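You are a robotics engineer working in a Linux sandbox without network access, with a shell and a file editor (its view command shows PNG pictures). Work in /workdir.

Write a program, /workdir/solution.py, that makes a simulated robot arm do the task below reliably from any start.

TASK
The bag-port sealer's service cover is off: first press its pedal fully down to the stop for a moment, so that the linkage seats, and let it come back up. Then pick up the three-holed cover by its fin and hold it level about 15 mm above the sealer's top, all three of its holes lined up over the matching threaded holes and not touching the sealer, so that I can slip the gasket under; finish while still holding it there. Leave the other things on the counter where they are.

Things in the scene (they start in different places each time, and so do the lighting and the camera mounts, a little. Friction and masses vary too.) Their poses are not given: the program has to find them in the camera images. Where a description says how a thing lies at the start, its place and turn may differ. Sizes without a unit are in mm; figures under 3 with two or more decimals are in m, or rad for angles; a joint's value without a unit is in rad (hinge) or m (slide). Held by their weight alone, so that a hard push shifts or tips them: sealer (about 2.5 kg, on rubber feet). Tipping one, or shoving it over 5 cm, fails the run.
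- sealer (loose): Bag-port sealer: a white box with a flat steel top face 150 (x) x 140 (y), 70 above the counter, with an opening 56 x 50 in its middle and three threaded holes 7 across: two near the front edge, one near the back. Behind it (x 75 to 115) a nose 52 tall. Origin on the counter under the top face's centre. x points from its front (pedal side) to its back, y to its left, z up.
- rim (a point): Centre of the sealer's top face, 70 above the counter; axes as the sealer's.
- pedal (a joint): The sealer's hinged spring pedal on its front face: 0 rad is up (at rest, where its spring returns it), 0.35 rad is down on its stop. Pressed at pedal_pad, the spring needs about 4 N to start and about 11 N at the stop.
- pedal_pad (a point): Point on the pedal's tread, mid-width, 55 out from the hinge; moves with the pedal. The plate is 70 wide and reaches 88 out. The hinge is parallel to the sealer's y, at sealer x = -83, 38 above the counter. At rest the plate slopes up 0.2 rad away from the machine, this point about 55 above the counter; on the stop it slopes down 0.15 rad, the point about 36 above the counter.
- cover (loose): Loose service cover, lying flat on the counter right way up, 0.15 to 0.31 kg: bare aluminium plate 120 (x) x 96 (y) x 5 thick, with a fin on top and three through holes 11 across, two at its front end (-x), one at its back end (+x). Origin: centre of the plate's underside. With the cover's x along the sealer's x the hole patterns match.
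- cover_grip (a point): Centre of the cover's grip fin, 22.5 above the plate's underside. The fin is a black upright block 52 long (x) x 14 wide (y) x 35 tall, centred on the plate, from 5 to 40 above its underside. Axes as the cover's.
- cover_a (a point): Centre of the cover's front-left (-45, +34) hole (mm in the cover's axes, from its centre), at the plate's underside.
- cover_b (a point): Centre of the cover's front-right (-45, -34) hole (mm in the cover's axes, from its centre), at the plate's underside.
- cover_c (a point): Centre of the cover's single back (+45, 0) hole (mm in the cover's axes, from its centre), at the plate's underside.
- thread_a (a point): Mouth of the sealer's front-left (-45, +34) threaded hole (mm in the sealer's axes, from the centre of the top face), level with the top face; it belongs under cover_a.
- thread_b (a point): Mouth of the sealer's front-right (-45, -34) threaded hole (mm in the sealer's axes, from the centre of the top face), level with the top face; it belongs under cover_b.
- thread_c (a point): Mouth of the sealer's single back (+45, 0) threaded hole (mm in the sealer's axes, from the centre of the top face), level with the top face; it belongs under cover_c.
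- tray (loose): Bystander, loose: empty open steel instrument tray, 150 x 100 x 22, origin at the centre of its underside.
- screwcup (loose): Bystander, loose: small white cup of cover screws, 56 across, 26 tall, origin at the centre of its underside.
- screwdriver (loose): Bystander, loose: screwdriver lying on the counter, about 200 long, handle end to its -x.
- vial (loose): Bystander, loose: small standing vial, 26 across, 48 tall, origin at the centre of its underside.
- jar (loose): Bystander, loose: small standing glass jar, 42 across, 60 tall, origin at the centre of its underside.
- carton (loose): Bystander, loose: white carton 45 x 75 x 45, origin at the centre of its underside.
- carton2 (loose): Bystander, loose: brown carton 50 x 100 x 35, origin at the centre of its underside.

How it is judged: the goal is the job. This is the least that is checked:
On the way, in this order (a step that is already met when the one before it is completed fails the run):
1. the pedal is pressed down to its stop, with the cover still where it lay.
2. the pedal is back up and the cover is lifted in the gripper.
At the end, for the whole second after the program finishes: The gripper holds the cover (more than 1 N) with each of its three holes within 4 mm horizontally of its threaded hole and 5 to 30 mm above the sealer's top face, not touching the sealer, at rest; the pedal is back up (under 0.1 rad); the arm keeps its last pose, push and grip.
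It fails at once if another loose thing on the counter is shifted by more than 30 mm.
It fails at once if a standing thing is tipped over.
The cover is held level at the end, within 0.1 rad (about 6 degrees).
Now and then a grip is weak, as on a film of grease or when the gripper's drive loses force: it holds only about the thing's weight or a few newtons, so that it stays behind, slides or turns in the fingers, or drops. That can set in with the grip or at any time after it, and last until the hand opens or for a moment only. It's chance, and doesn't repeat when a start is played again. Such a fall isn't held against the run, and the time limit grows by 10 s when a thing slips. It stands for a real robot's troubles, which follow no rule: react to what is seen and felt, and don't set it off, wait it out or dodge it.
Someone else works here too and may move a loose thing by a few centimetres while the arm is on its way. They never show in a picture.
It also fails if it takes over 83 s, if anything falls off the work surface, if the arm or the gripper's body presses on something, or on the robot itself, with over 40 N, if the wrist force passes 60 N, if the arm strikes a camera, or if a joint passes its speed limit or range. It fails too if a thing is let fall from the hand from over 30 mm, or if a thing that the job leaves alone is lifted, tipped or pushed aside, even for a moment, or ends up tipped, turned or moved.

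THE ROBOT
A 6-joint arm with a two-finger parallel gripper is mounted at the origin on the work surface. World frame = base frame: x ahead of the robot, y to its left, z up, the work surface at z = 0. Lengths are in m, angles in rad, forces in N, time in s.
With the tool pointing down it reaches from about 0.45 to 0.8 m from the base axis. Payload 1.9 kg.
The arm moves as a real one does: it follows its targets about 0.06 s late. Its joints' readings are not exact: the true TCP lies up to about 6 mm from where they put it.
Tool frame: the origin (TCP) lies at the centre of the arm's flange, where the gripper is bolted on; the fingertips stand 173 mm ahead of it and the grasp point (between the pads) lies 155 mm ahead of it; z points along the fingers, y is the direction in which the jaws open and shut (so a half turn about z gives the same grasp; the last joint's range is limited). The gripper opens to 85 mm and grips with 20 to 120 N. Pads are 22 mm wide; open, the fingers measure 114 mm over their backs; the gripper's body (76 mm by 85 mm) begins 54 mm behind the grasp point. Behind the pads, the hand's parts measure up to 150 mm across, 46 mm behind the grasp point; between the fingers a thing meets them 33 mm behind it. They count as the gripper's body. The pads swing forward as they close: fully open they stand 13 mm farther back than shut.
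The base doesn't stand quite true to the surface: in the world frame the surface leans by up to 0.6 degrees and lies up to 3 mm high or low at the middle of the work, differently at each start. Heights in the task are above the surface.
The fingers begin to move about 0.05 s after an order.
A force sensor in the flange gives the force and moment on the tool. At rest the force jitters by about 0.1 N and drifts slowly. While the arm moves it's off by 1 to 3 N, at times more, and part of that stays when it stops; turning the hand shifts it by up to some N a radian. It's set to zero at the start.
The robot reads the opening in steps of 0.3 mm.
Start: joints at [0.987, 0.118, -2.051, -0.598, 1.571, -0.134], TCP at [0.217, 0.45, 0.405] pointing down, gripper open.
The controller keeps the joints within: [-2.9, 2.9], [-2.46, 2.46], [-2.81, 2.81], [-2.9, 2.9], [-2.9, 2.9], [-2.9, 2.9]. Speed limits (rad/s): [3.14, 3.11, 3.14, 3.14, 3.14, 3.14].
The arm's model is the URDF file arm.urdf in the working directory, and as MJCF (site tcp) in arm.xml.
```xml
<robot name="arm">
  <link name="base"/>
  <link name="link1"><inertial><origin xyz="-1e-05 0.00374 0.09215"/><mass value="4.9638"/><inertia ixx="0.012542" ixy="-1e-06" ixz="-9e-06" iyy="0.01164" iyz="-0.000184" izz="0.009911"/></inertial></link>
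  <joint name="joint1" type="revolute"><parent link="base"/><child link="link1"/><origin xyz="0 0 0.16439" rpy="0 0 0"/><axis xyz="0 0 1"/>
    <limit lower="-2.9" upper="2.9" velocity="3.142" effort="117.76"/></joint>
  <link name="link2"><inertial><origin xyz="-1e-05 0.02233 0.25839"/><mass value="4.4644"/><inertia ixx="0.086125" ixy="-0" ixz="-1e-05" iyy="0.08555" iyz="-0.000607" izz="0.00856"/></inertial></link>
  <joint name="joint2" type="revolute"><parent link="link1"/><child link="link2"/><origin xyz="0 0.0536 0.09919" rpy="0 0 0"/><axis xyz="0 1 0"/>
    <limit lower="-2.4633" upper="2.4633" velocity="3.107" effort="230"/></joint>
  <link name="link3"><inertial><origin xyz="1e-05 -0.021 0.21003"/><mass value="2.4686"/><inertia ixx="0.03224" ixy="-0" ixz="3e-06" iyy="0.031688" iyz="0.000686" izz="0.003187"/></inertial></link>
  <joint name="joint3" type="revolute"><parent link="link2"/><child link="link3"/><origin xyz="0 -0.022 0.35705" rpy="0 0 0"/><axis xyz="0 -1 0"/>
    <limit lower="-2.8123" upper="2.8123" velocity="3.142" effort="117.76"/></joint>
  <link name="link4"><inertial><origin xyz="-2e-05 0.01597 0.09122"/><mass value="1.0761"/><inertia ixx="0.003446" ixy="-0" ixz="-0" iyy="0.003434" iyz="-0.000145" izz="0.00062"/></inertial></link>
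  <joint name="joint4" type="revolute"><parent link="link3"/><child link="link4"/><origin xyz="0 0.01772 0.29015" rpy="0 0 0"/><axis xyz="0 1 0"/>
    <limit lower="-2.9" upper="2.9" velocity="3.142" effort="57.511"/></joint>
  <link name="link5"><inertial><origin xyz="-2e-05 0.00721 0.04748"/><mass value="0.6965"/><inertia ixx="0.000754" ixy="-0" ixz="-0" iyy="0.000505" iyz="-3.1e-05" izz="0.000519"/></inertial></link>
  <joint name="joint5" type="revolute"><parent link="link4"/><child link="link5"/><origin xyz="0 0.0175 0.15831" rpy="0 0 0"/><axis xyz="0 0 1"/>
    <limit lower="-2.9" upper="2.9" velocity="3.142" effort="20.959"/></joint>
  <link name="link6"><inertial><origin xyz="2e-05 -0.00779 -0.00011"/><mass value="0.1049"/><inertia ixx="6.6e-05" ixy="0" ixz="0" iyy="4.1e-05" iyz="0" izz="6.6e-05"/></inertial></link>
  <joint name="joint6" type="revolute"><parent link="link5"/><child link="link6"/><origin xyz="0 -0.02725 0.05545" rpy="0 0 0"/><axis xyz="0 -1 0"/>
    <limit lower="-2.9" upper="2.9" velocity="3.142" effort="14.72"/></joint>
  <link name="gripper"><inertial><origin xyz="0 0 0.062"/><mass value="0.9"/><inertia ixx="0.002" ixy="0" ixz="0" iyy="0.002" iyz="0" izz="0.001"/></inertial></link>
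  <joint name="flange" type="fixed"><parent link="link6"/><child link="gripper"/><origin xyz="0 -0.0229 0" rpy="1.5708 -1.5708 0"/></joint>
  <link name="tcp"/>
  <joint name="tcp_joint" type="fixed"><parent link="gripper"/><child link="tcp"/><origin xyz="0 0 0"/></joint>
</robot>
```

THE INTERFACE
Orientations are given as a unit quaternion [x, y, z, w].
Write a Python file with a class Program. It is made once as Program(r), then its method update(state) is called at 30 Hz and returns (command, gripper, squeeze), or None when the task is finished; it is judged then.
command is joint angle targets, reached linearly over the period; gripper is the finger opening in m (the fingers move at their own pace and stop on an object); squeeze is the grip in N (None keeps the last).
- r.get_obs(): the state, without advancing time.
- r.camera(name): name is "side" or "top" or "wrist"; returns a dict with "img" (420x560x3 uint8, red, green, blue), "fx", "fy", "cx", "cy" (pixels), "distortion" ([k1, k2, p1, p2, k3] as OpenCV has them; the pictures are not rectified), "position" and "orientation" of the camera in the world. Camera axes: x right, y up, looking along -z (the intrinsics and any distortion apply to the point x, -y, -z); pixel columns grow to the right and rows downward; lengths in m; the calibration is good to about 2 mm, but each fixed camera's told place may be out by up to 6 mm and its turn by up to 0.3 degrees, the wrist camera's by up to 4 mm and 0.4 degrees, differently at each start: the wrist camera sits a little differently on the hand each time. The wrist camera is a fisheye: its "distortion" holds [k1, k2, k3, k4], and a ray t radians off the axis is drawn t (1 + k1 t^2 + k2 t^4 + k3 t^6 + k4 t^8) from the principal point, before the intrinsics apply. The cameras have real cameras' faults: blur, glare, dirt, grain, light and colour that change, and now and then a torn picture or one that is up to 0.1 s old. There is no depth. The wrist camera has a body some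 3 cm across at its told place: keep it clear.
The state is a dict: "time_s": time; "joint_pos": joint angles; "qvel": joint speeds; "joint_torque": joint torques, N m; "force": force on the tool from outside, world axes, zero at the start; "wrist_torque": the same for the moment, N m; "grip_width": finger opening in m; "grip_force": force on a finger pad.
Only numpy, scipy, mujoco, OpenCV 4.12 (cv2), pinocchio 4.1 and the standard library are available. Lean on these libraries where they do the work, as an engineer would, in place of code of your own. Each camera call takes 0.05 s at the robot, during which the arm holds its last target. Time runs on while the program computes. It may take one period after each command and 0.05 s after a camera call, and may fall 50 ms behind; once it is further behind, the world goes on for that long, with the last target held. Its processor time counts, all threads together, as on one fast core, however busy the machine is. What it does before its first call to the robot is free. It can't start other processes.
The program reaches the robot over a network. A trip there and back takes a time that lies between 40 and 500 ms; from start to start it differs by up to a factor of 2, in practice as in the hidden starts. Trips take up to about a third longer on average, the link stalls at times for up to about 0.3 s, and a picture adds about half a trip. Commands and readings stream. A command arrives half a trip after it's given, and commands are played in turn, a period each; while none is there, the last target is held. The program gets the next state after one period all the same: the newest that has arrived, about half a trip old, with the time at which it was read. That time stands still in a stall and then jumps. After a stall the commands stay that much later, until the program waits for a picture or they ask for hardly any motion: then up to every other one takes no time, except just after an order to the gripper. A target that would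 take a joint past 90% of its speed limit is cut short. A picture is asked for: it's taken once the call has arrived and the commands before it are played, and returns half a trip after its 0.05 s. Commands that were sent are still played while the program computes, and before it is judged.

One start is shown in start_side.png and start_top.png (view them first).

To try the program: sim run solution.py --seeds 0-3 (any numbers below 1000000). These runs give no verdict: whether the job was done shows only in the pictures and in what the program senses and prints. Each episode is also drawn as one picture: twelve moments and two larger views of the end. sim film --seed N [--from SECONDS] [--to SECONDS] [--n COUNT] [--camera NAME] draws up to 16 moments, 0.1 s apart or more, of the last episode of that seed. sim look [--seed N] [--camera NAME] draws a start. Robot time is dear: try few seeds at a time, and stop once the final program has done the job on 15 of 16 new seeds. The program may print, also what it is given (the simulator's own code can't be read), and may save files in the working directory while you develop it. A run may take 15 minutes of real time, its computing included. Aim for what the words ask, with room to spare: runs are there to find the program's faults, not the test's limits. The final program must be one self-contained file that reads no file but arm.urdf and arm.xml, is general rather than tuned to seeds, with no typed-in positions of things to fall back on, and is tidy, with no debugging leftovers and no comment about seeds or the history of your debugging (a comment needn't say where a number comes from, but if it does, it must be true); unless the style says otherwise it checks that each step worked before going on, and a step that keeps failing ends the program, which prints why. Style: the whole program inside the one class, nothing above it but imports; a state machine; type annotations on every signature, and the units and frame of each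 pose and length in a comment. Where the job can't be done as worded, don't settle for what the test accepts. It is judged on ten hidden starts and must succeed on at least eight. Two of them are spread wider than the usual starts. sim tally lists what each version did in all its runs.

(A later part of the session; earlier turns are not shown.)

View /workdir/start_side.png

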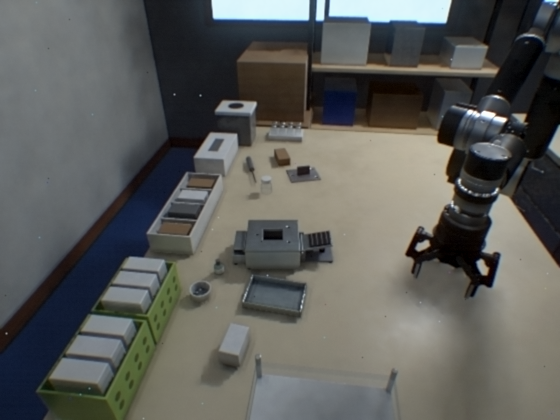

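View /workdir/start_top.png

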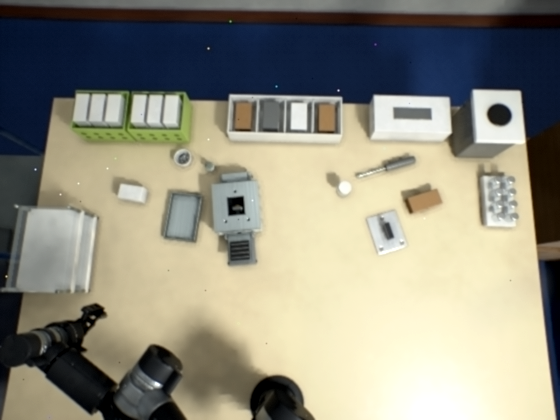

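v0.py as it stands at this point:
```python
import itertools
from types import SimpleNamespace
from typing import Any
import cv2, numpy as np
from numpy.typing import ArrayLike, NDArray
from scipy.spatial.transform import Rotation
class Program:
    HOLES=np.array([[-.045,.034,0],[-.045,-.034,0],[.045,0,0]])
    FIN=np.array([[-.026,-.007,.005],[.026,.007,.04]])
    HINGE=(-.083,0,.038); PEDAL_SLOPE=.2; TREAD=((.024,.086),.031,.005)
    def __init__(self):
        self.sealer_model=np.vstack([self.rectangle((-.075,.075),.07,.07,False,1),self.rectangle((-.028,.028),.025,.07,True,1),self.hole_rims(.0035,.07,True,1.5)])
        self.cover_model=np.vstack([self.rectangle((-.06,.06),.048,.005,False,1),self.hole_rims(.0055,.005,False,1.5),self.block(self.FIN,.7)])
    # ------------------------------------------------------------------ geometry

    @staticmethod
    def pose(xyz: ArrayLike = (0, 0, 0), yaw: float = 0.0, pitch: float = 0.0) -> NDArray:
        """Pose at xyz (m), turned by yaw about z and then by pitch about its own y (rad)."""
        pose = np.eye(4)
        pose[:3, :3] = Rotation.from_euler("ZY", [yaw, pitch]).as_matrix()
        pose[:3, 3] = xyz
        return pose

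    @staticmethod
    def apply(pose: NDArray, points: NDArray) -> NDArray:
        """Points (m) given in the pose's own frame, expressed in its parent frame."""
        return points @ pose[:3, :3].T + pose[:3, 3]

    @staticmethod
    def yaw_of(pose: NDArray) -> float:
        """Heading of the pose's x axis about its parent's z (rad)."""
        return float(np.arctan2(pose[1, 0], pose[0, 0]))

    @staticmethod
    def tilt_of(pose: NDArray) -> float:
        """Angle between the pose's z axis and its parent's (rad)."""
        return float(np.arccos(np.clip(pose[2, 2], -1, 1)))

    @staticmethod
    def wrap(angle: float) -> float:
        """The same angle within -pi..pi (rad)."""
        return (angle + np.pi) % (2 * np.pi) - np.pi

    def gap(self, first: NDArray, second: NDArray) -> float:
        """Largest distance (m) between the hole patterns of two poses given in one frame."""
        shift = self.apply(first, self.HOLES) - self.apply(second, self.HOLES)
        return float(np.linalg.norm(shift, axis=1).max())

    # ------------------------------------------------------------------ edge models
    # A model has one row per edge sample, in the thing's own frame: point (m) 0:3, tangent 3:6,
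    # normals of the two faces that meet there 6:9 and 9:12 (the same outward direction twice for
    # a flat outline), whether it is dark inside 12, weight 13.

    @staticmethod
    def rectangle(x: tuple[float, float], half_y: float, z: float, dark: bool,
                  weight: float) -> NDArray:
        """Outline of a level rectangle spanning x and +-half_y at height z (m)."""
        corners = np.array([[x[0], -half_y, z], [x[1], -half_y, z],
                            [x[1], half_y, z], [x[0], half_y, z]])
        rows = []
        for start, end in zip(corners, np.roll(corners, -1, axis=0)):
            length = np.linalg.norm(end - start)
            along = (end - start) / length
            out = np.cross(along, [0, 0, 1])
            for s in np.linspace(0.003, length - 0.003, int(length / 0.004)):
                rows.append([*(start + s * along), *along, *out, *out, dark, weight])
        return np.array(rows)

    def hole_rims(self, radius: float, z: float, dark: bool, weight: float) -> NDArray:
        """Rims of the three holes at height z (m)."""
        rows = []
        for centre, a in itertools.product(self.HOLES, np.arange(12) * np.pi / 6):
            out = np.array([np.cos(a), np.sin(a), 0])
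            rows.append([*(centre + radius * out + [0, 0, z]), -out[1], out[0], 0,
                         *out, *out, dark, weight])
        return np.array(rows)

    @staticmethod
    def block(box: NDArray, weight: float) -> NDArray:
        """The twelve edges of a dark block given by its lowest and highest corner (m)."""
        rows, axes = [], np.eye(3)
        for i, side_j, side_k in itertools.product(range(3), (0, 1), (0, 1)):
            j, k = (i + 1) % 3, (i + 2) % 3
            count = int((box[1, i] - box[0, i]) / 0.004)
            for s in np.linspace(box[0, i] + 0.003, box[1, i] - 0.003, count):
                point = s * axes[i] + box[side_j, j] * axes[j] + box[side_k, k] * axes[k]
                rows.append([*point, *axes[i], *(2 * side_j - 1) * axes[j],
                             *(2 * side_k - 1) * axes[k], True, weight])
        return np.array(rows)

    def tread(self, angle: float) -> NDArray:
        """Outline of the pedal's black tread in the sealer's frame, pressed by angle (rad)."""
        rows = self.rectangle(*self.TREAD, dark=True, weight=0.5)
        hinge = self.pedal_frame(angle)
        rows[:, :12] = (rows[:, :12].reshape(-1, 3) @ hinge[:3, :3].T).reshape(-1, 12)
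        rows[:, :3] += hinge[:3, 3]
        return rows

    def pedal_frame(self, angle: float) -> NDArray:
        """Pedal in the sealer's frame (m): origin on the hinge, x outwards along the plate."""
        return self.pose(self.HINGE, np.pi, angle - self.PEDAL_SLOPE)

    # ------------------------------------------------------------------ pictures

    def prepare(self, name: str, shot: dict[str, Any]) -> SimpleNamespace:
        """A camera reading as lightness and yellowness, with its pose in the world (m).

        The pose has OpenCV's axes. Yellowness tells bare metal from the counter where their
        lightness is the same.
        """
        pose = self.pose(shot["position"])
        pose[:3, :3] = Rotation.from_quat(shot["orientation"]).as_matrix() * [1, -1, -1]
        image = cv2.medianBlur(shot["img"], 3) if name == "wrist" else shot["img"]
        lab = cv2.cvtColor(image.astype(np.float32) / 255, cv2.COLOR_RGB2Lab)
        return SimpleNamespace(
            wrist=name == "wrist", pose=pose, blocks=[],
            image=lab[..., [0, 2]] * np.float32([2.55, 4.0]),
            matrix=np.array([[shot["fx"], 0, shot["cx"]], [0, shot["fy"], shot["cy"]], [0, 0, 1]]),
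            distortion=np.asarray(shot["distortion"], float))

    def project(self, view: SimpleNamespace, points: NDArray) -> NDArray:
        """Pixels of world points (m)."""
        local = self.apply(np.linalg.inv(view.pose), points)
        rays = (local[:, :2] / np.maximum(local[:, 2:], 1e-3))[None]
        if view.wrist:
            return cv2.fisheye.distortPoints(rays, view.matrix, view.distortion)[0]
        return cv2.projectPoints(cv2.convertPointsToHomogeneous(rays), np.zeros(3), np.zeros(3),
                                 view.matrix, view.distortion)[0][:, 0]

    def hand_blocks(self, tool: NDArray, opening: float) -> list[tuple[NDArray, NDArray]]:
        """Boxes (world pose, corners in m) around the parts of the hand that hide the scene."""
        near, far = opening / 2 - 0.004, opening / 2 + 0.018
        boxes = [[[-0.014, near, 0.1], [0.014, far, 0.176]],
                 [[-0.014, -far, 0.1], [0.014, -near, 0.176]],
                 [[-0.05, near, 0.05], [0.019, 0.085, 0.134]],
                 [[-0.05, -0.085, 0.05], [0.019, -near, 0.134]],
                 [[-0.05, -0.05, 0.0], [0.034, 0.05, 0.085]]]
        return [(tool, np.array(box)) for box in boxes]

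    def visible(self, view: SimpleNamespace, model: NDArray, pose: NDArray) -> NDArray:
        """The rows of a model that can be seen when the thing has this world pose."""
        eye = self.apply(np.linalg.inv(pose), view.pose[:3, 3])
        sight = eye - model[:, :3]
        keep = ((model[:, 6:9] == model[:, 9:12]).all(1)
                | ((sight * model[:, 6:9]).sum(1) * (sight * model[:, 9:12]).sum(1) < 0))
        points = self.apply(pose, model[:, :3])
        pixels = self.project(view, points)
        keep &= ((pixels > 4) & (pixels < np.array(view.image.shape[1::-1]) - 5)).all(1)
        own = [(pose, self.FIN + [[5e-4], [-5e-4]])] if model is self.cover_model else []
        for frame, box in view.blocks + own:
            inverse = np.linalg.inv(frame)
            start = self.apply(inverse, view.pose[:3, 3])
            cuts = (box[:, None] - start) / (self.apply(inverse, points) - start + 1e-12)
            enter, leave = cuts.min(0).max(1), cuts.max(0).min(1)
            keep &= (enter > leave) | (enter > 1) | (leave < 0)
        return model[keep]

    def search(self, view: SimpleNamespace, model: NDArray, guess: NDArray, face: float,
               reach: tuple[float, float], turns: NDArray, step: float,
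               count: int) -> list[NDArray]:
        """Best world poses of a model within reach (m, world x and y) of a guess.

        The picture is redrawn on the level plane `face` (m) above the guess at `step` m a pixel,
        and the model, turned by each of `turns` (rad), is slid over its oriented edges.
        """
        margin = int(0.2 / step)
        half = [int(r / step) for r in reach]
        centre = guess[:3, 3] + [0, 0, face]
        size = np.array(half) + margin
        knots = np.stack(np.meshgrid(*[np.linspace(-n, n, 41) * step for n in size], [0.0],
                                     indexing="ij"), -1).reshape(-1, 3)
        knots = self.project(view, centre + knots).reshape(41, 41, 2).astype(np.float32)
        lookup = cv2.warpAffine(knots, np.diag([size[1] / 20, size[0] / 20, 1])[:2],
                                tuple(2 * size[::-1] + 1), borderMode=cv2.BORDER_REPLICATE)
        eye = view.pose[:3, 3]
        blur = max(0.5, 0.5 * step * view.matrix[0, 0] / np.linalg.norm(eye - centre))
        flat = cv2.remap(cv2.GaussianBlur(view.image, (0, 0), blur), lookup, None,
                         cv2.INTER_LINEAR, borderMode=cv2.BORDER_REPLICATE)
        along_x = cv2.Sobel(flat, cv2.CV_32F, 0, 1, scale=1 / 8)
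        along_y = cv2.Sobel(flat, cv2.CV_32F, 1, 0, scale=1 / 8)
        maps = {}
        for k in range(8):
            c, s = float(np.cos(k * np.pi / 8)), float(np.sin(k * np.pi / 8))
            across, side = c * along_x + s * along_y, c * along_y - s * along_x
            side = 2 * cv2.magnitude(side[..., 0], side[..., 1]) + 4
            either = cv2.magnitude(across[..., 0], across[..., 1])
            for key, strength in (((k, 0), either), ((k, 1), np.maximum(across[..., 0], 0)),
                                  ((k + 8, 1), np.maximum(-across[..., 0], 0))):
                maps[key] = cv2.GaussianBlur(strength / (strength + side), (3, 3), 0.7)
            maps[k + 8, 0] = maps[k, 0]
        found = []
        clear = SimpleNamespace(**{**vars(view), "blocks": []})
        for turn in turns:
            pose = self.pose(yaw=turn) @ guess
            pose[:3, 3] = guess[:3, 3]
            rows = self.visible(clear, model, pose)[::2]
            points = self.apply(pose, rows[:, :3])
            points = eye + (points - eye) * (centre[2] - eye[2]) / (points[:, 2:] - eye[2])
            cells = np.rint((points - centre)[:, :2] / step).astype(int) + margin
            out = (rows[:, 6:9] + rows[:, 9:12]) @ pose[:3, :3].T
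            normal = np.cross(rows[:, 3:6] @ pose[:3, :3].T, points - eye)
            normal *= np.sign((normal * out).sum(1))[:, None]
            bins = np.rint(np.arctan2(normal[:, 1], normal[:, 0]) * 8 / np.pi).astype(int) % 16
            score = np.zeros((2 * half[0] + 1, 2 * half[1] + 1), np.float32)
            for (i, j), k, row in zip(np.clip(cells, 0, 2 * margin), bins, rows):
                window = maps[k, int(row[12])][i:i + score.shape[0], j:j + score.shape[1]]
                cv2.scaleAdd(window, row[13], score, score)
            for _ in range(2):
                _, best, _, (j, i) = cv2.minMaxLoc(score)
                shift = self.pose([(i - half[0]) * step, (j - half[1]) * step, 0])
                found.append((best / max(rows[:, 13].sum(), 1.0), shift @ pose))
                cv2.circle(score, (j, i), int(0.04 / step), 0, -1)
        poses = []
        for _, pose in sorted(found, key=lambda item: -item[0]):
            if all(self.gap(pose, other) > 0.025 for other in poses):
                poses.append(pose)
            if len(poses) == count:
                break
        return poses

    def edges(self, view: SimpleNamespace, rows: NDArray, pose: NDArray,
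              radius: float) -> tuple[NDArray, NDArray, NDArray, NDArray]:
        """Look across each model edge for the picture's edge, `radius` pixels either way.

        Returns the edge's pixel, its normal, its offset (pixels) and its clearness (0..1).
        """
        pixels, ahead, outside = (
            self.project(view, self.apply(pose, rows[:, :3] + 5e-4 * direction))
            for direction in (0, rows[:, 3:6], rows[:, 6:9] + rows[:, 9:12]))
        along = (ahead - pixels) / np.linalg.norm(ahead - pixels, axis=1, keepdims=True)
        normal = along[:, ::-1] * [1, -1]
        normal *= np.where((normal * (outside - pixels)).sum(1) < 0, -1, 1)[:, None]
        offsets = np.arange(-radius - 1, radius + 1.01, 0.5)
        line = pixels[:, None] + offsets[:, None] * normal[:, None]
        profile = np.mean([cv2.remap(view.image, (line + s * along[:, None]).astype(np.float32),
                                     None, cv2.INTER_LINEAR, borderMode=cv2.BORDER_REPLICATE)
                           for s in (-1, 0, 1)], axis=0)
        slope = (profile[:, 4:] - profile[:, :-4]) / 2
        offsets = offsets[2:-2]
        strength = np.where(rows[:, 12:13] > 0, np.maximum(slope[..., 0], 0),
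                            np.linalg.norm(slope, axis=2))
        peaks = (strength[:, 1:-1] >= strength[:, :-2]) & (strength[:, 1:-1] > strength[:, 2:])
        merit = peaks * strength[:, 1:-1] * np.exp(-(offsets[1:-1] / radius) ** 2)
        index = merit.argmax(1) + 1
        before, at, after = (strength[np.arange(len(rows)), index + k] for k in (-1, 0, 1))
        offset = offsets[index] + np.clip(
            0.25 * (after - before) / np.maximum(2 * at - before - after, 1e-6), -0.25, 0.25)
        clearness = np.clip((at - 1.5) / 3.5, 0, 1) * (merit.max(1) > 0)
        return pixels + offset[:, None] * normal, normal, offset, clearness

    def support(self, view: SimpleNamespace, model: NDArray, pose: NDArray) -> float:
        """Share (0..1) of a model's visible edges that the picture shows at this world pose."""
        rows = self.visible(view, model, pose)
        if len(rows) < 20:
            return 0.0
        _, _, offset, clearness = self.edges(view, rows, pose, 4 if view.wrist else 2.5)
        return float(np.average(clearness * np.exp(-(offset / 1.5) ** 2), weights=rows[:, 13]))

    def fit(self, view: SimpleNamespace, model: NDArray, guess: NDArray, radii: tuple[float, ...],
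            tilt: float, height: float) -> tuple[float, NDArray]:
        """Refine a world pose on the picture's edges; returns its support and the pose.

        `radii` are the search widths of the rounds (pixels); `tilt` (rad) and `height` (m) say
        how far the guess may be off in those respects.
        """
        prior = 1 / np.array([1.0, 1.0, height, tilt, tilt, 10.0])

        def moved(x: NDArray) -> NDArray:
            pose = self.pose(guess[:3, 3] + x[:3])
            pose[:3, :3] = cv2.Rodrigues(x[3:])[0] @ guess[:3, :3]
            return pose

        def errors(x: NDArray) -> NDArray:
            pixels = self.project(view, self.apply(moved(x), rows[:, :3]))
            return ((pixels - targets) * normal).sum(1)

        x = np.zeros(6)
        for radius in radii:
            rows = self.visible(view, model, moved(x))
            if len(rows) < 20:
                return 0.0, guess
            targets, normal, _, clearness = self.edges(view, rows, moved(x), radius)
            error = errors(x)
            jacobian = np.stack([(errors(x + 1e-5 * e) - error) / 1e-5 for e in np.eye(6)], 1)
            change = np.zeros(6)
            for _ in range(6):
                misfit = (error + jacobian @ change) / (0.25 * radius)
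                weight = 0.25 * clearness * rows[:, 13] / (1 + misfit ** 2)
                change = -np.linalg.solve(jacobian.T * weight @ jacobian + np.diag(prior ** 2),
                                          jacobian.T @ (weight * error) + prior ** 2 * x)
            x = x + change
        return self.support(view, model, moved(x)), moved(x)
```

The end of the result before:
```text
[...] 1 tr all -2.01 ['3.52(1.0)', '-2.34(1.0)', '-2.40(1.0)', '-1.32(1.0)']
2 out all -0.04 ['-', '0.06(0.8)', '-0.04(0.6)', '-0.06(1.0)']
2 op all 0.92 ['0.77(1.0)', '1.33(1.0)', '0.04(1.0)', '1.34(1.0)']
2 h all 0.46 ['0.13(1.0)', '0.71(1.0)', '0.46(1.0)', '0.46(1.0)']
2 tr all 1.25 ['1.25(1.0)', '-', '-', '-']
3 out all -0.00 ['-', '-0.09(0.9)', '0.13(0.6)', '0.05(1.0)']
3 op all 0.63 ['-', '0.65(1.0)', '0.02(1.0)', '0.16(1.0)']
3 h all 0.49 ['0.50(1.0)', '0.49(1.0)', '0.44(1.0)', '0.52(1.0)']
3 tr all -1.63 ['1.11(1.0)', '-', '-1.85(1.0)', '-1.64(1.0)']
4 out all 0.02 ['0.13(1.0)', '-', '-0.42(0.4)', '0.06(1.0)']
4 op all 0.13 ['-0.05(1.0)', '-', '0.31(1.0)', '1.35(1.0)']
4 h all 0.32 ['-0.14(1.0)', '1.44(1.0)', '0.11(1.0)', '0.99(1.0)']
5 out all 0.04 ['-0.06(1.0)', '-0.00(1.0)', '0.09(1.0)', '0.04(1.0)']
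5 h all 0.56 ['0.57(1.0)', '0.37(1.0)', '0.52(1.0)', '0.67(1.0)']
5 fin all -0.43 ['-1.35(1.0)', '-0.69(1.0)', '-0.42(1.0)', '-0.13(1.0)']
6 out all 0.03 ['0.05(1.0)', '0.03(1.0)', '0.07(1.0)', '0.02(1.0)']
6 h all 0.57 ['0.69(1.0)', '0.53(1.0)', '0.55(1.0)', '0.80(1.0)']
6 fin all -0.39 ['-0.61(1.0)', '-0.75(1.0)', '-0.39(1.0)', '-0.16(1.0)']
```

```bash
cd /workdir; cat > head.txt <<'E'
import itertools
from collections.abc import Callable, Generator
from types import SimpleNamespace
from typing import Any

import cv2
import mujoco
import numpy as np
from numpy.typing import ArrayLike, NDArray
from scipy.spatial.transform import Rotation


class Program:
    """Seats the sealer's pedal, then holds the cover over the sealer's threaded holes.

    A state machine: each state is a generator that yields once a control period and returns the
    next state. The usual order is survey, inspect_sealer, press_pedal, check_pedal,
    inspect_cover, grasp, lift, carry, align, verify. A slipping grip leads to set_down, a dropped
    cover to find_dropped, and both back to inspect_cover.

    Poses are 4x4 matrices; lengths are in m, angles in rad, forces in N. The "hand" frame has its
    origin between the shut fingertips, x as the tool's (towards the wrist camera) and z back up
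    the fingers, so that a hand pointing down has the same axes as the thing it is over.
    """

    Action = Generator[None, None, Any]  # runs over control periods and may return a result

    PERIOD = 1 / 30  # s
    WRIST_LIMIT = 2.87  # rad, used range of the last joint
    JOINT_SPEED = 1.8  # rad/s, peak
    ATTEMPTS = 6  # entries into one state before the program gives up

    # The things, in their own frames (m).
    HOLES = np.array([[-0.045, 0.034, 0], [-0.045, -0.034, 0], [0.045, 0, 0]])
    PLATE = np.array([[-0.06, -0.048, 0], [0.06, 0.048, 0.005]])  # lowest and highest corner
    FIN = np.array([[-0.0254, -0.0067, 0.005], [0.0254, 0.0067, 0.0397]])  # less its rounded edges
    TOP = 0.07  # height of the sealer's top face
    HINGE = (-0.083, 0, 0.038)
    PEDAL_SLOPE, PEDAL_TRAVEL = 0.2, 0.35  # rad, upwards at rest and from there to the stop
    TREAD = ((0.023, 0.0835), 0.029, 0.0055)  # x span, half width and top, in the pedal's frame

    # Hand positions in the sealer's frame (m).
    SEALER_VIEW = (-0.06, -0.01, 0.17)
    PEDAL_VIEW = (-0.147, 0, 0.095)
    PEDAL_STOP = (-0.147, 0, 0.0362)  # where the fingertips' edge holds the pedal on its stop
    # Hand positions in the cover's frame (m).
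    COVER_VIEW = (-0.04, -0.01, 0.13)
    FIN_VIEW = (0, 0, 0.065)
    FIN_GRIP = (0, 0, 0.014)
    # Cover positions in the sealer's frame (m).
    AIM = (-0.035, 0, TOP + 0.04)  # short of the goal, so that the back threaded hole shows
    GOAL = (0, 0, TOP + 0.015)

    OPEN, READY = 0.085, 0.055  # m, finger openings for looking and for taking the fin
    SQUEEZE = 70.0  # N
    STOP_FORCE = 19.0  # N, well over what the pedal's spring needs
    SEEN = 0.5  # least edge support for a pose to be believed
    SLIP = 0.003  # m, movement of the cover in the hand that counts as slipping
    ALIGNED = 0.0015  # m, error accepted at the holes

    def __init__(self, r: Any) -> None:
        cv2.setNumThreads(1)
        self.arm = mujoco.MjModel.from_xml_path("arm.xml")
        self.arm_data = mujoco.MjData(self.arm)
        self.hand_in_tool = self.pose([0, 0, 0.173]) @ np.diag([1.0, -1, -1, 1])
        # The rims of the holes and of the opening are chamfered, so they look a little larger.
        self.sealer_model = np.vstack([
            self.rectangle((-0.075, 0.075), 0.07, self.TOP, dark=False, weight=1.0),
            self.rectangle((-0.029, 0.029), 0.026, self.TOP, dark=True, weight=0.7),
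            self.hole_rims(0.004, self.TOP, dark=True, weight=2.0)])
        self.cover_model = np.vstack([
            self.rectangle((-0.06, 0.06), 0.048, 0.005, dark=False, weight=1.0),
            self.hole_rims(0.006, 0.005, dark=False, weight=1.5),
            self.block(self.FIN, weight=0.7)])

        self.robot = r
        self.obs = r.get_obs()
        self.home = self.hand_pose(self.obs["joint_pos"])  # world; clear of the fixed cameras' view
        self.joints = np.array(self.obs["joint_pos"])  # rad, the targets being sent
        self.opening = self.OPEN
        self.camera_in_hand: NDArray | None = None
        self.sealer = self.cover = np.eye(4)  # world poses, as last seen
        self.held = self.gripped = np.eye(4)  # cover in the hand frame: last seen, when gripped
        self.rest = np.eye(4)  # world pose at which a slipping cover can be set down
        self.counter = 0.0  # m, world height of the counter as the wrist camera sees it
        self.pedal_seated = False
        self.entries: dict[str, int] = {}
        self.trouble = ""
        self.action = self.survey()

    def update(self, state: dict[str, Any]) -> tuple[NDArray, float, float] | None:
        """One control period: joint targets (rad), finger opening (m) and squeeze (N)."""
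        self.obs = state
        while True:
            try:
                next(self.action)
                return self.joints.copy(), self.opening, self.SQUEEZE
            except StopIteration as ended:
                following = ended.value
            if following is None:
                return None
            name = following.__name__
            self.entries[name] = self.entries.get(name, 0) + 1
            if self.entries[name] > self.ATTEMPTS:
                print(f"Giving up after {self.ATTEMPTS} tries of {name}: {self.trouble}.")
                return None
            self.action = following()

    def report(self, trouble: str, following: Callable[[], Action]) -> Callable[[], Action]:
        """Say what went wrong and pass on the state that deals with it."""
        self.trouble = trouble
        print(f"{self.obs['time_s']:.1f} s: {trouble}; next: {following.__name__}")
        return following

    # ------------------------------------------------------------------ states

    def survey(self) -> Action:
        """Find the sealer and the cover roughly, in the fixed cameras."""
        if self.entries:
            yield from self.rise(self.home[2, 3])
            yield from self.move(self.home)
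        yield from self.wait(0.1)
        views = [self.look("top"), self.look("side")]
        if not self.pedal_seated:
            model = np.vstack([self.sealer_model, self.tread(0.0)])
            support, self.sealer = self.scan(views, model, self.TOP, [0.0])
            if support < self.SEEN:
                return self.report("the fixed cameras do not show the sealer", self.survey)
        levels = [0.0, self.TOP] if "lift" in self.entries else [0.0]
        support, self.cover = self.scan(views, self.cover_model, self.PLATE[1, 2], levels)
        if support < self.SEEN:
            return self.report("the fixed cameras do not show the cover", self.survey)
        return self.inspect_cover if self.pedal_seated else self.inspect_sealer

    def inspect_sealer(self) -> Action:
        """Measure the sealer from above with the wrist camera."""
        yield from self.move(self.level(self.sealer) @ self.pose(self.SEALER_VIEW))
        if not (yield from self.see_sealer()):
            return self.report("the wrist camera does not show the sealer", self.survey)
        self.counter = self.sealer[2, 3]
        return self.press_pedal

    def press_pedal(self) -> Action:
        """Push the pedal to its stop with the shut fingertips, dwell, and let it up."""
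        self.opening = 0.0
        aimed = self.sealer
        yield from self.move(aimed @ self.pose(self.PEDAL_VIEW))
        yield from self.fingers_still()
        if not (yield from self.see_sealer()) or self.gap(aimed, self.sealer) > 0.008:
            self.opening = self.OPEN
            yield from self.rise(self.counter + self.SEALER_VIEW[2])
            return self.report("the sealer is not where it was", self.inspect_sealer)
        stop = self.sealer @ self.pose(self.PEDAL_STOP)
        zero = yield from self.tare()
        yield from self.move(self.pose([0, 0, 0.009]) @ stop, speed=0.07,
                             halt=lambda: self.obs["force"][2] - zero > self.STOP_FORCE)
        touched = yield from self.feel_down(stop[2, 3] - 0.009, zero, self.STOP_FORCE)
        yield from self.wait(0.5)
        short = self.hand_pose(self.obs["joint_pos"])[2, 3] - stop[2, 3]
        push = self.obs["force"][2] - zero
        yield from self.move(self.sealer @ self.pose(self.PEDAL_VIEW), speed=0.1)
        self.opening = self.OPEN
        if not touched or short > 0.007:
            yield from self.rise(self.counter + self.SEALER_VIEW[2])
            return self.report("the pedal's stop was not felt where it should be",
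                               self.inspect_sealer)
        print(f"Pedal on its stop with {push:.0f} N, {short * 1e3:+.1f} mm from the height seen.")
        self.pedal_seated = True
        return self.check_pedal

    def check_pedal(self) -> Action:
        """See that the pedal has come back up."""
        yield from self.move(self.level(self.sealer) @ self.pose(self.SEALER_VIEW))
        view = yield from self.see_sealer()
        if not view:
            return self.report("the wrist camera does not show the sealer", self.check_pedal)
        angles = np.arange(0, self.PEDAL_TRAVEL, 0.03)
        angle = max(angles, key=lambda a: self.support(view, self.tread(a), self.sealer))
        if angle > 0.1:
            return self.report("the pedal has not come back up", self.check_pedal)
        return self.inspect_cover

    def inspect_cover(self) -> Action:
        """Measure the cover, and which way round it lies, with the wrist camera."""
        self.opening = self.OPEN
        above = self.cover @ self.pose(self.COVER_VIEW)
        above[2, 3] = max(above[2, 3], self.counter + self.TOP + 0.06)
        yield from self.rise(min(above[2, 3], self.counter + self.TOP + 0.06))
        yield from self.move(above)
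        aimed = self.cover
        if not (yield from self.see_cover()):
            return self.report("the wrist camera does not show the cover", self.survey)
        if abs(self.wrap(self.yaw_of(self.cover) - self.yaw_of(aimed))) > 0.8:
            return self.report("the cover lies another way round", self.inspect_cover)
        return self.grasp

    def grasp(self) -> Action:
        """Take the fin, after a last look from just above it."""
        self.opening = self.READY
        aimed = self.cover
        yield from self.move(aimed @ self.pose(self.FIN_VIEW), speed=0.2)
        if not (yield from self.see_cover()) or self.gap(aimed, self.cover) > 0.008:
            return self.report("the cover is not where it was", self.inspect_cover)
        zero = yield from self.tare()
        blocked = yield from self.move(self.cover @ self.pose(self.FIN_GRIP), speed=0.07,
                                       halt=lambda: self.obs["force"][2] - zero > 10)
        if blocked:
            return self.report("the fingers struck something", self.inspect_cover)
        yield from self.settle()
        self.opening = 0.0
        yield from self.fingers_still()
        self.held = np.linalg.inv(self.pose(self.FIN_GRIP))
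        if not (self.fin_in_fingers() and self.grip_firm() and (yield from self.see_held())):
            yield from self.release()
            return self.report("the fin is not gripped firmly", self.inspect_cover)
        self.gripped = self.held
        self.cover = self.hand_pose(self.joints) @ self.held
        self.rest = self.cover
        return self.lift

    def lift(self) -> Action:
        """Lift the cover a little and see that it comes along."""
        yield from self.rise(self.hand_pose(self.joints)[2, 3] + 0.018, speed=0.06)
        return (yield from self.check_grip()) or self.carry

    def carry(self) -> Action:
        """Take the cover over the sealer."""
        aim = self.sealer @ self.pose(self.AIM) @ np.linalg.inv(self.held)
        yield from self.rise(aim[2, 3], speed=0.15, halt=self.grip_failing)
        if self.grip_failing():
            return (yield from self.check_grip()) or self.carry
        yield from self.move(aim, speed=0.35, halt=lambda: not self.fin_in_fingers())
        self.rest = self.sealer @ self.pose([0, 0, self.TOP])
        return self.align

    def align(self) -> Action:
        """Measure cover and sealer in the same pictures and bring the holes into line."""
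        yield from self.move(self.sealer @ self.pose(self.AIM) @ np.linalg.inv(self.held),
                             halt=lambda: not self.fin_in_fingers())
        aimed = self.sealer
        recovery = yield from self.check_grip()
        if recovery:
            return recovery
        if not (yield from self.see_sealer(holding=True)):
            return self.report("the sealer does not show under the cover", self.align)
        self.rest = self.sealer @ self.pose([0, 0, self.TOP])
        if self.gap(aimed, self.sealer) > 0.008:
            return self.report("the sealer is not where it was", self.align)
        yield from self.move(self.sealer @ self.pose(self.GOAL) @ np.linalg.inv(self.held),
                             speed=0.08)
        return self.verify

    def verify(self) -> Action:
        """Finish if the cover is still firm in the hand and lined up."""
        recovery = yield from self.check_grip()
        if recovery:
            return recovery
        view = self.view
        view.blocks += [(view.hand @ self.held, self.PLATE), (view.hand @ self.held, self.FIN)]
        support, sealer = self.fit(view, self.sealer_model, self.sealer, (6, 4, 3), 0.003, 0.001)
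        cover = np.linalg.inv(self.sealer) @ view.hand @ self.held
        error = self.gap(cover, self.pose(self.GOAL))
        print("DBG", support, self.gap(sealer, self.sealer), error)
        if support < 0.35 or self.gap(sealer, self.sealer) > 0.003 or error > self.ALIGNED:
            return self.report("the holes are not lined up", self.align)
        print(f"Holding the cover {(cover[2, 3] - self.TOP) * 1e3:.1f} mm over the sealer, holes "
              f"within {error * 1e3:.1f} mm, tilted {self.tilt_of(cover):.3f} rad.")
        return None

    def set_down(self) -> Action:
        """Put a slipping cover on what is under it and let go, so as to grip it afresh."""
        zero = yield from self.tare()
        resting = self.rest @ np.linalg.inv(self.held)
        lost = yield from self.move(self.pose([0, 0, 0.003]) @ resting, speed=0.12,
                                    halt=lambda: not self.fin_in_fingers())
        if not lost:
            yield from self.feel_down(resting[2, 3] - 0.001, zero, 6.0)
        yield from self.release()
        self.cover = self.rest
        return self.find_dropped if lost else self.inspect_cover

    def find_dropped(self) -> Action:
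        """Look from high up for a cover that has left the fingers, lying flat or propped up."""
        self.opening = self.OPEN
        yield from self.rise(self.counter + self.TOP + 0.06)
        fell = self.level(self.cover)
        fell[2, 3] = self.counter
        yield from self.move(fell @ self.pose([-0.02, 0, 0.25]))
        yield from self.settle()
        view = self.look("wrist")
        flat = [fell, fell @ self.pose([0, 0, self.TOP])]
        propped = [fell @ self.pose([0, 0, 0.06 * np.sin(tilt)], a, tilt) @ self.pose(yaw=-a)
                   for tilt in (0.35, 0.7) for a in np.arange(8) * np.pi / 4]
        for guesses, enough in ((flat, 0.65), (propped, self.SEEN)):
            support, pose = self.locate(view, self.cover_model, guesses, self.PLATE[1, 2], 0.11,
                                        np.pi, tilt=0.3, height=0.03)
            if support > enough:
                self.cover = pose
                return self.inspect_cover
        return self.report("the cover is not under the hand", self.survey)

    # ------------------------------------------------------------------ looking

    def look(self, name: str) -> SimpleNamespace:
        """Take a picture. A wrist picture also gets the hand's world pose and what it hides."""
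        view = self.prepare(name, self.robot.camera(name))
        self.obs = self.robot.get_obs()
        if view.wrist:
            if self.camera_in_hand is None:
                self.camera_in_hand = np.linalg.inv(self.hand_pose(self.obs["joint_pos"])) @ view.pose
            view.hand = view.pose @ np.linalg.inv(self.camera_in_hand)
            view.blocks = self.hand_blocks(view.hand, self.obs["grip_width"])
        self.view = view
        return view

    def scan(self, views: list[SimpleNamespace], model: NDArray, face: float,
             levels: list[float]) -> tuple[float, NDArray]:
        """Support and world pose of a thing anywhere in reach, standing at one of `levels` (m)."""
        found = []
        for view, level in itertools.product(views, levels):
            for pose in self.search(view, model, self.pose([0.58, 0, level]), face, (0.24, 0.54),
                                    np.arange(60) * np.pi / 30, 0.003, 4):
                found.append((view, *self.fit(view, model, pose, (4, 3, 2.5), 0.003, 0.003)))
        # A find that the other camera confirms beats one that only looks good in one.
        merits = [support + 0.5 * max([0.0] + [s for v, s, p in found
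                                               if v is not view and self.gap(p, pose) < 0.03])
                  for view, support, pose in found]
        return found[int(np.argmax(merits))][1:]

    def locate(self, view: SimpleNamespace, model: NDArray, guesses: list[NDArray], face: float,
               reach: float, turn: float, tilt: float, height: float) -> tuple[float, NDArray]:
        """Support and world pose of a thing within reach (m) and turn (rad) of any guess."""
        poses = [pose for guess in guesses
                 for pose in self.search(view, model, guess, face, (reach, reach),
                                         np.arange(-turn, turn, 0.09), 0.0025,
                                         3 if len(guesses) < 3 else 1)]
        return max((self.fit(view, model, pose, (12, 8, 5, 3, 3), tilt, height) for pose in poses),
                   key=lambda found: found[0])

    def measure(self, estimate: Callable[[SimpleNamespace], tuple[float, NDArray]]) -> Action:
        """A pose on which two wrist pictures agree, or None. Guards against torn pictures."""
        yield from self.settle()
        poses = []
        for _ in range(4):
            support, pose = estimate(self.look("wrist"))
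            if support > self.SEEN:
                if any(self.gap(pose, other) < 0.0015 for other in poses):
                    return pose
                poses.append(pose)
            yield
        return None

    def see_sealer(self, holding: bool = False) -> Action:
        """Update the sealer's pose; returns the picture, or None if it was not seen."""
        def estimate(view: SimpleNamespace) -> tuple[float, NDArray]:
            if holding:
                cover = view.hand @ self.held
                view.blocks += [(cover, self.PLATE * 1.03), (cover, self.FIN)]
            guess = self.level(self.sealer)
            found = self.fit(view, self.sealer_model, guess, (8, 5, 3, 3), 0.01, 0.01)
            if found[0] > 0.7:
                return found
            return max(found, self.locate(view, self.sealer_model, [guess], self.TOP, 0.07, 0.45,
                                          0.01, 0.01), key=lambda item: item[0])

        pose = yield from self.measure(estimate)
        if pose is None:
            return None
        self.sealer = pose
        return self.view

    def see_cover(self) -> Action:
        """Update the pose of the lying cover; returns whether it was seen."""
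        def estimate(view: SimpleNamespace) -> tuple[float, NDArray]:
            tilt = 0.2 if "lift" in self.entries else 0.01
            return self.locate(view, self.cover_model, [self.cover], self.PLATE[1, 2], 0.07, np.pi,
                               tilt, 0.01)

        pose = yield from self.measure(estimate)
        if pose is not None:
            self.cover = pose
        return pose is not None

    def see_held(self) -> Action:
        """Update the cover's pose in the hand; returns whether it was seen there."""
        def estimate(view: SimpleNamespace) -> tuple[float, NDArray]:
            best = self.fit(view, self.cover_model, view.hand @ self.held, (10, 6, 4, 3, 3),
                            0.03, 0.005)
            if best[0] < 0.7:
                for slide, pitch in itertools.product((0, 0.01, 0.02), (0, -0.2, 0.2, -0.4, 0.4)):
                    guess = (view.hand @ self.pose([0, 0, 0.008], pitch=pitch)
                             @ self.pose([0, 0, -0.008 - slide]) @ self.held)
                    found = self.fit(view, self.cover_model, guess, (16, 10, 6, 4, 3), 0.1, 0.01)
                    best = max(best, found, key=lambda item: item[0])
            return best[0], np.linalg.inv(view.hand) @ best[1]

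        pose = yield from self.measure(estimate)
        if pose is not None:
            self.held = pose
        return pose is not None

    # ------------------------------------------------------------------ the grip

    def fin_in_fingers(self) -> bool:
        """Whether the fingers stand as far apart as the fin is thick."""
        return abs(self.obs["grip_width"] - 0.014) < 0.003

    def grip_firm(self) -> bool:
        """Whether the pads press with a fair share of the squeeze asked for."""
        return self.obs["grip_force"] > 0.25 * self.SQUEEZE

    def grip_failing(self) -> bool:
        """Whether the fingers' own readings show a weak or empty grip."""
        return not (self.fin_in_fingers() and self.grip_firm())

    def check_grip(self) -> Action:
        """The state that deals with a failed grip, or None if the cover sits as it was gripped."""
        seen = self.fin_in_fingers() and (yield from self.see_held())
        if not self.fin_in_fingers():
            self.cover = self.hand_pose(self.obs["joint_pos"]) @ self.gripped
            return self.report("the cover has left the fingers", self.find_dropped)
        if not seen or self.gap(self.held, self.gripped) > self.SLIP:
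            return self.report("the cover has slipped in the fingers", self.set_down)
        if not self.grip_firm():
            return self.report("the grip has lost its force", self.set_down)
        return None

    def release(self) -> Action:
        """Open the fingers and draw them back off the fin."""
        self.opening = self.READY
        yield from self.fingers_still()
        yield from self.move(self.hand_pose(self.joints) @ self.pose([0, 0, 0.05]), speed=0.2)

    def fingers_still(self) -> Action:
        """Wait until the fingers have reached their order or stopped on something."""
        start, widths = self.obs["time_s"], {}
        while self.obs["time_s"] - start < 2.5:
            widths[self.obs["time_s"]] = width = self.obs["grip_width"]
            recent = list(widths.values())[-5:]
            pressing = self.opening < width < 0.03 and self.obs["grip_force"] > 1
            if abs(width - self.opening) < 0.002 or (
                    pressing and len(recent) == 5 and np.ptp(recent) < 5e-4):
                return
            yield

    # ------------------------------------------------------------------ motion

    def hand_pose(self, joints: NDArray) -> NDArray:
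        """The hand's world pose (m) at these joint angles (rad)."""
        self.arm_data.qpos[:] = joints
        mujoco.mj_kinematics(self.arm, self.arm_data)
        tool = np.eye(4)
        tool[:3, :3] = self.arm_data.site("tcp").xmat.reshape(3, 3)
        tool[:3, 3] = self.arm_data.site("tcp").xpos
        return tool @ self.hand_in_tool

    def solve(self, goal: NDArray, seed: NDArray) -> NDArray:
        """Joint angles (rad) near the seed that put the hand at a world pose (m)."""
        joints, jacobian = seed.copy(), np.zeros((6, 6))
        for _ in range(60):
            hand = self.hand_pose(joints)
            error = np.r_[goal[:3, 3] - hand[:3, 3],
                          Rotation.from_matrix(goal[:3, :3] @ hand[:3, :3].T).as_rotvec()]
            if np.abs(error).max() < 1e-5:
                break
            mujoco.mj_comPos(self.arm, self.arm_data)
            mujoco.mj_jac(self.arm, self.arm_data, jacobian[:3], jacobian[3:], hand[:3, 3].copy(),
                          self.arm.body("gripper").id)
            change = np.linalg.solve(jacobian.T @ jacobian + 1e-5 * np.eye(6), jacobian.T @ error)
            joints += change * min(1.0, 0.3 / np.abs(change).max())
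        return joints

    def move(self, goal: NDArray, speed: float = 0.45,
             halt: Callable[[], bool] | None = None) -> Action:
        """Move the hand straight to a world pose (m) at a peak speed (m/s).

        A heading beyond the last joint's range is met as nearly as it can be. Returns True if
        `halt` cut the move short, in which case the arm slows down along its path.
        """
        first, start = self.joints, self.hand_pose(self.joints)
        seed = first.copy()
        seed[0] += np.arctan2(goal[1, 3], goal[0, 3]) - np.arctan2(start[1, 3], start[0, 3])
        seed[5] = seed[0] - self.yaw_of(goal)
        last = self.solve(goal, seed)
        last[5] = np.clip(min(self.wrap(last[5]) + 2 * np.pi * np.array([-1, 0, 1]),
                              key=lambda a: abs(a - first[5])
                              + 30 * max(abs(a) - self.WRIST_LIMIT, 0)),
                          -self.WRIST_LIMIT, self.WRIST_LIMIT)
        end = self.hand_pose(last)[:3, 3]
        distance, turn = np.linalg.norm(end - start[:3, 3]), np.abs(last - first).max()
        duration = max(1.875 * distance / speed, 1.875 * turn / self.JOINT_SPEED,
                       2.2 * np.sqrt(distance), 0.8 * np.sqrt(turn), self.PERIOD)
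        phase, pace, halted = 0.0, 1.0, False
        while phase < 1 and pace > 0:
            halted = halted or (halt is not None and halt())
            pace -= halted * (0.5 if speed < 0.1 else 0.125)
            phase = min(1.0, phase + pace * self.PERIOD / duration)
            share = phase ** 3 * (10 - 15 * phase + 6 * phase ** 2)
            joints = first + share * (last - first)
            between = self.hand_pose(joints)
            between[:3, 3] = start[:3, 3] + share * (end - start[:3, 3])
            self.joints = np.clip(self.solve(between, joints), *(0.995 * self.arm.jnt_range.T))
            yield
        return halted

    def rise(self, height: float, speed: float = 0.3,
             halt: Callable[[], bool] | None = None) -> Action:
        """Raise the hand straight up to at least this world height (m)."""
        hand = self.hand_pose(self.joints)
        if height > hand[2, 3]:
            yield from self.move(self.pose([0, 0, height - hand[2, 3]]) @ hand, speed, halt)

    def feel_down(self, floor: float, zero: float, force: float) -> Action:
        """Creep down until pushed back with `force` (N) or at world height `floor` (m).

        The target never runs far ahead of the last reported position, which bounds the push
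        however late the readings are. Returns whether the force was met.
        """
        hand = self.hand_pose(self.joints)
        deadline = self.obs["time_s"] + 12
        while self.obs["force"][2] - zero < force:
            reported = self.hand_pose(self.obs["joint_pos"])[2, 3]
            if reported < floor + 5e-4 or self.obs["time_s"] > deadline:
                return False
            hand[2, 3] = min(hand[2, 3], max(hand[2, 3] - 0.006 * self.PERIOD,
                                             reported - 0.002, floor))
            self.joints = self.solve(hand, self.joints)
            yield
        return True

    def settle(self) -> Action:
        """Wait until the readings show the arm at rest on its targets."""
        deadline = self.obs["time_s"] + 1.5
        while self.obs["time_s"] < deadline and (
                np.abs(self.obs["joint_pos"] - self.joints).max() > 0.003
                or np.abs(self.obs["qvel"]).max() > 0.02):
            yield

    def tare(self) -> Action:
        """The upward force reading (N) of the arm at rest."""
        readings = []
        for _ in range(4):
            readings.append(self.obs["force"][2])
            yield
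        return float(np.mean(readings))

    def wait(self, seconds: float) -> Action:
        """Hold the targets for a time (s)."""
        for _ in range(round(seconds / self.PERIOD)):
            yield

E
python - <<'E'
v=open('vis.txt').read()
old=v[v.index("    def hand_blocks"):v.index("    def visible")]
new='''    @staticmethod
    def hand_blocks(hand: NDArray, opening: float) -> list[tuple[NDArray, NDArray]]:
        """Boxes (world pose, corners in m) around the parts of the hand that hide the scene."""
        near, far = opening / 2 - 0.004, opening / 2 + 0.018
        boxes = [[[-0.014, near, -0.003], [0.014, far, 0.07]],
                 [[-0.014, -far, -0.003], [0.014, -near, 0.07]],
                 [[-0.05, near, 0.039], [0.019, 0.085, 0.12]],
                 [[-0.05, -0.085, 0.039], [0.019, -near, 0.12]],
                 [[-0.05, -0.05, 0.088], [0.034, 0.05, 0.17]]]
        return [(hand, np.array(box)) for box in boxes]

'''
v=v.replace(old,new)
v=v.replace('''    @staticmethod
    def wrap(''','''    def level(self, pose: NDArray) -> NDArray:
        """A world pose with the same place (m) and heading, but no tilt."""
        return self.pose(pose[:3, 3], self.yaw_of(pose))

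    @staticmethod
    def wrap(''')
open('solution.py','w').write(open('head.txt').read()+v)
E
cat > devtail.txt <<'E'


import pickle, time, os
Base = Program
class Program(Base):
    def __init__(s, r):
        s.shots=[]; s.log=[]; s.cur='survey'; s.meas=[]
        class W:
            def get_obs(_): return r.get_obs()
            def camera(_, n):
                x=r.camera(n); s.shots.append(dict(x,name=n,st=r.get_obs(),state=s.action.__name__,sealer=s.sealer,cover=s.cover,held=s.held)); return x
        super().__init__(W())
    def measure(s, est):
        def e(v):
            a=est(v); s.shots[-1].update(res=a,what=est.__qualname__.split('.')[1],hand=v.hand,blocks=v.blocks)
            if VERB: print(f"   {s.obs['time_s']:.1f} {s.shots[-1]['what']} {a[0]:.2f}",(a[1][:3,3]*1e3).round(1),f"yaw {s.yaw_of(a[1]):.3f}",a[1][:2,2].round(3),'w %.1f F %.0f'%(s.obs['grip_width']*1e3,s.obs['grip_force']))
            return a
        return (yield from super().measure(e))
    def update(s, st):
        try: o=super().update(st)
        except Exception:
            import traceback; traceback.print_exc(); print(traceback.format_exc()); o=None
        if s.action.__name__!=s.cur: s.cur=s.action.__name__; print(f"{st['time_s']:.1f} -> {s.cur}", end='\n' if VERB else '; ')
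        s.log.append((st,s.joints.copy(),s.cur))
        if o is None:
            n='d/run_%s_%d.pkl'%(TAG,abs(hash(tuple(np.round(s.shots[0]['position'],5))))%100000); print('saved',n)
            pickle.dump((s.shots,s.log),open(n,'wb'))
        return o
E
cat > mk.sh <<'E'
#!/bin/bash
# mk.sh TAG VERB [extra file]
( cat solution.py devtail.txt; echo "TAG='$1'; VERB=$2"; [ -n "$3" ] && cat $3 ) > dev.py; true
E
chmod +x mk.sh; ./mk.sh a 1; sim run dev.py --seeds 0
```

```text
seed 0: ran (34.84 s, 3.89 s of it while the program computed)
  peaks (forces smoothed over 0.04 s; joint_speed as a share of its limit): {'wrist_N': 35.11, 'joint_speed': 0.58}
  printed:
    0.0 -> inspect_sealer
       4.2 see_sealer 0.89 [597.5  65.4   8.2] yaw -0.331 [-0.006 -0.003] w 85.1 F 0
       4.4 see_sealer 0.88 [597.5  65.4   8.2] yaw -0.331 [-0.006 -0.003] w 85.1 F 0
    4.2 -> press_pedal
       5.8 see_sealer 0.86 [597.6  65.9   8.3] yaw -0.330 [-0.002 -0.001] w 0.0 F 0
       6.1 see_sealer 0.86 [597.6  65.8   8.2] yaw -0.329 [-0.001 -0.   ] w 0.0 F 0
    Pedal on its stop with 29 N, -3.1 mm from the height seen.
    11.6 -> check_pedal
       12.8 see_sealer 0.89 [597.5  65.5   8.3] yaw -0.332 [-0.005 -0.004] w 85.1 F 0
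       13.1 see_sealer 0.89 [597.5  65.4   8.2] yaw -0.332 [-0.006 -0.004] w 85.1 F 0
    12.8 -> inspect_cover
       16.8 see_cover 0.95 [ 527.3 -378.8    6.3] yaw 2.261 [ 0.003 -0.   ] w 85.1 F 0
       17.2 see_cover 0.95 [ 527.3 -378.8    6.2] yaw 2.261 [ 0.003 -0.   ] w 85.1 F 0
    17.0 -> grasp
       18.5 see_cover 0.93 [ 527.7 -378.1    5.9] yaw 2.262 [0.004 0.001] w 55.1 F 0
       18.9 see_cover 0.94 [ 527.6 -378.     5.9] yaw 2.261 [0.004 0.   ] w 55.1 F 0
       21.5 see_held 0.91 [ -0.4  -1.9 -14.2] yaw 0.021 [-0.     0.006] w 12.7 F 70
       21.8 see_held 0.91 [ -0.4  -1.9 -14.2] yaw 0.021 [0.    0.005] w 12.7 F 70
    21.6 -> lift
       22.9 see_held 0.88 [ -0.4  -1.8 -14.2] yaw 0.020 [0.004 0.002] w 12.7 F 69
       23.2 see_held 0.88 [ -0.4  -1.8 -14.2] yaw 0.020 [0.003 0.   ] w 12.7 F 69
    23.0 -> carry
    27.8 -> align
       28.3 see_held 0.63 [ -0.5  -2.  -14.2] yaw 0.027 [-0.001  0.004] w 12.7 F 70
       28.9 see_held 0.64 [ -0.4  -1.9 -13.8] yaw 0.028 [-0.001  0.003] w 12.7 F 70
       29.5 see_sealer 0.90 [597.   65.3   8.7] yaw -0.336 [-0.001 -0.004] w 12.7 F 70
       29.7 see_sealer 0.90 [597.   65.3   8.7] yaw -0.335 [-0.001 -0.004] w 12.7 F 70
    30.8 -> verify
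       31.2 see_held 0.69 [ -0.1  -1.4 -13.1] yaw 0.024 [0.006 0.012] w 12.7 F 70
       32.2 see_held 0.69 [ -0.4  -1.3 -12.6] yaw 0.021 [0.033 0.018] w 12.7 F 70
       33.1 see_held 0.68 [ -0.3  -1.5 -13.4] yaw 0.023 [0.014 0.018] w 12.7 F 70
    DBG 0.7183184556619779 0.0010710153304476135 0.001497586986291257
    Holding the cover 15.2 mm over the sealer, holes within 1.5 mm, tilted 0.022 rad.
    saved d/run_a_46625.pkl
seed 0 drawn, picture: /workdir/pics/film_3_0.png
1 run
```

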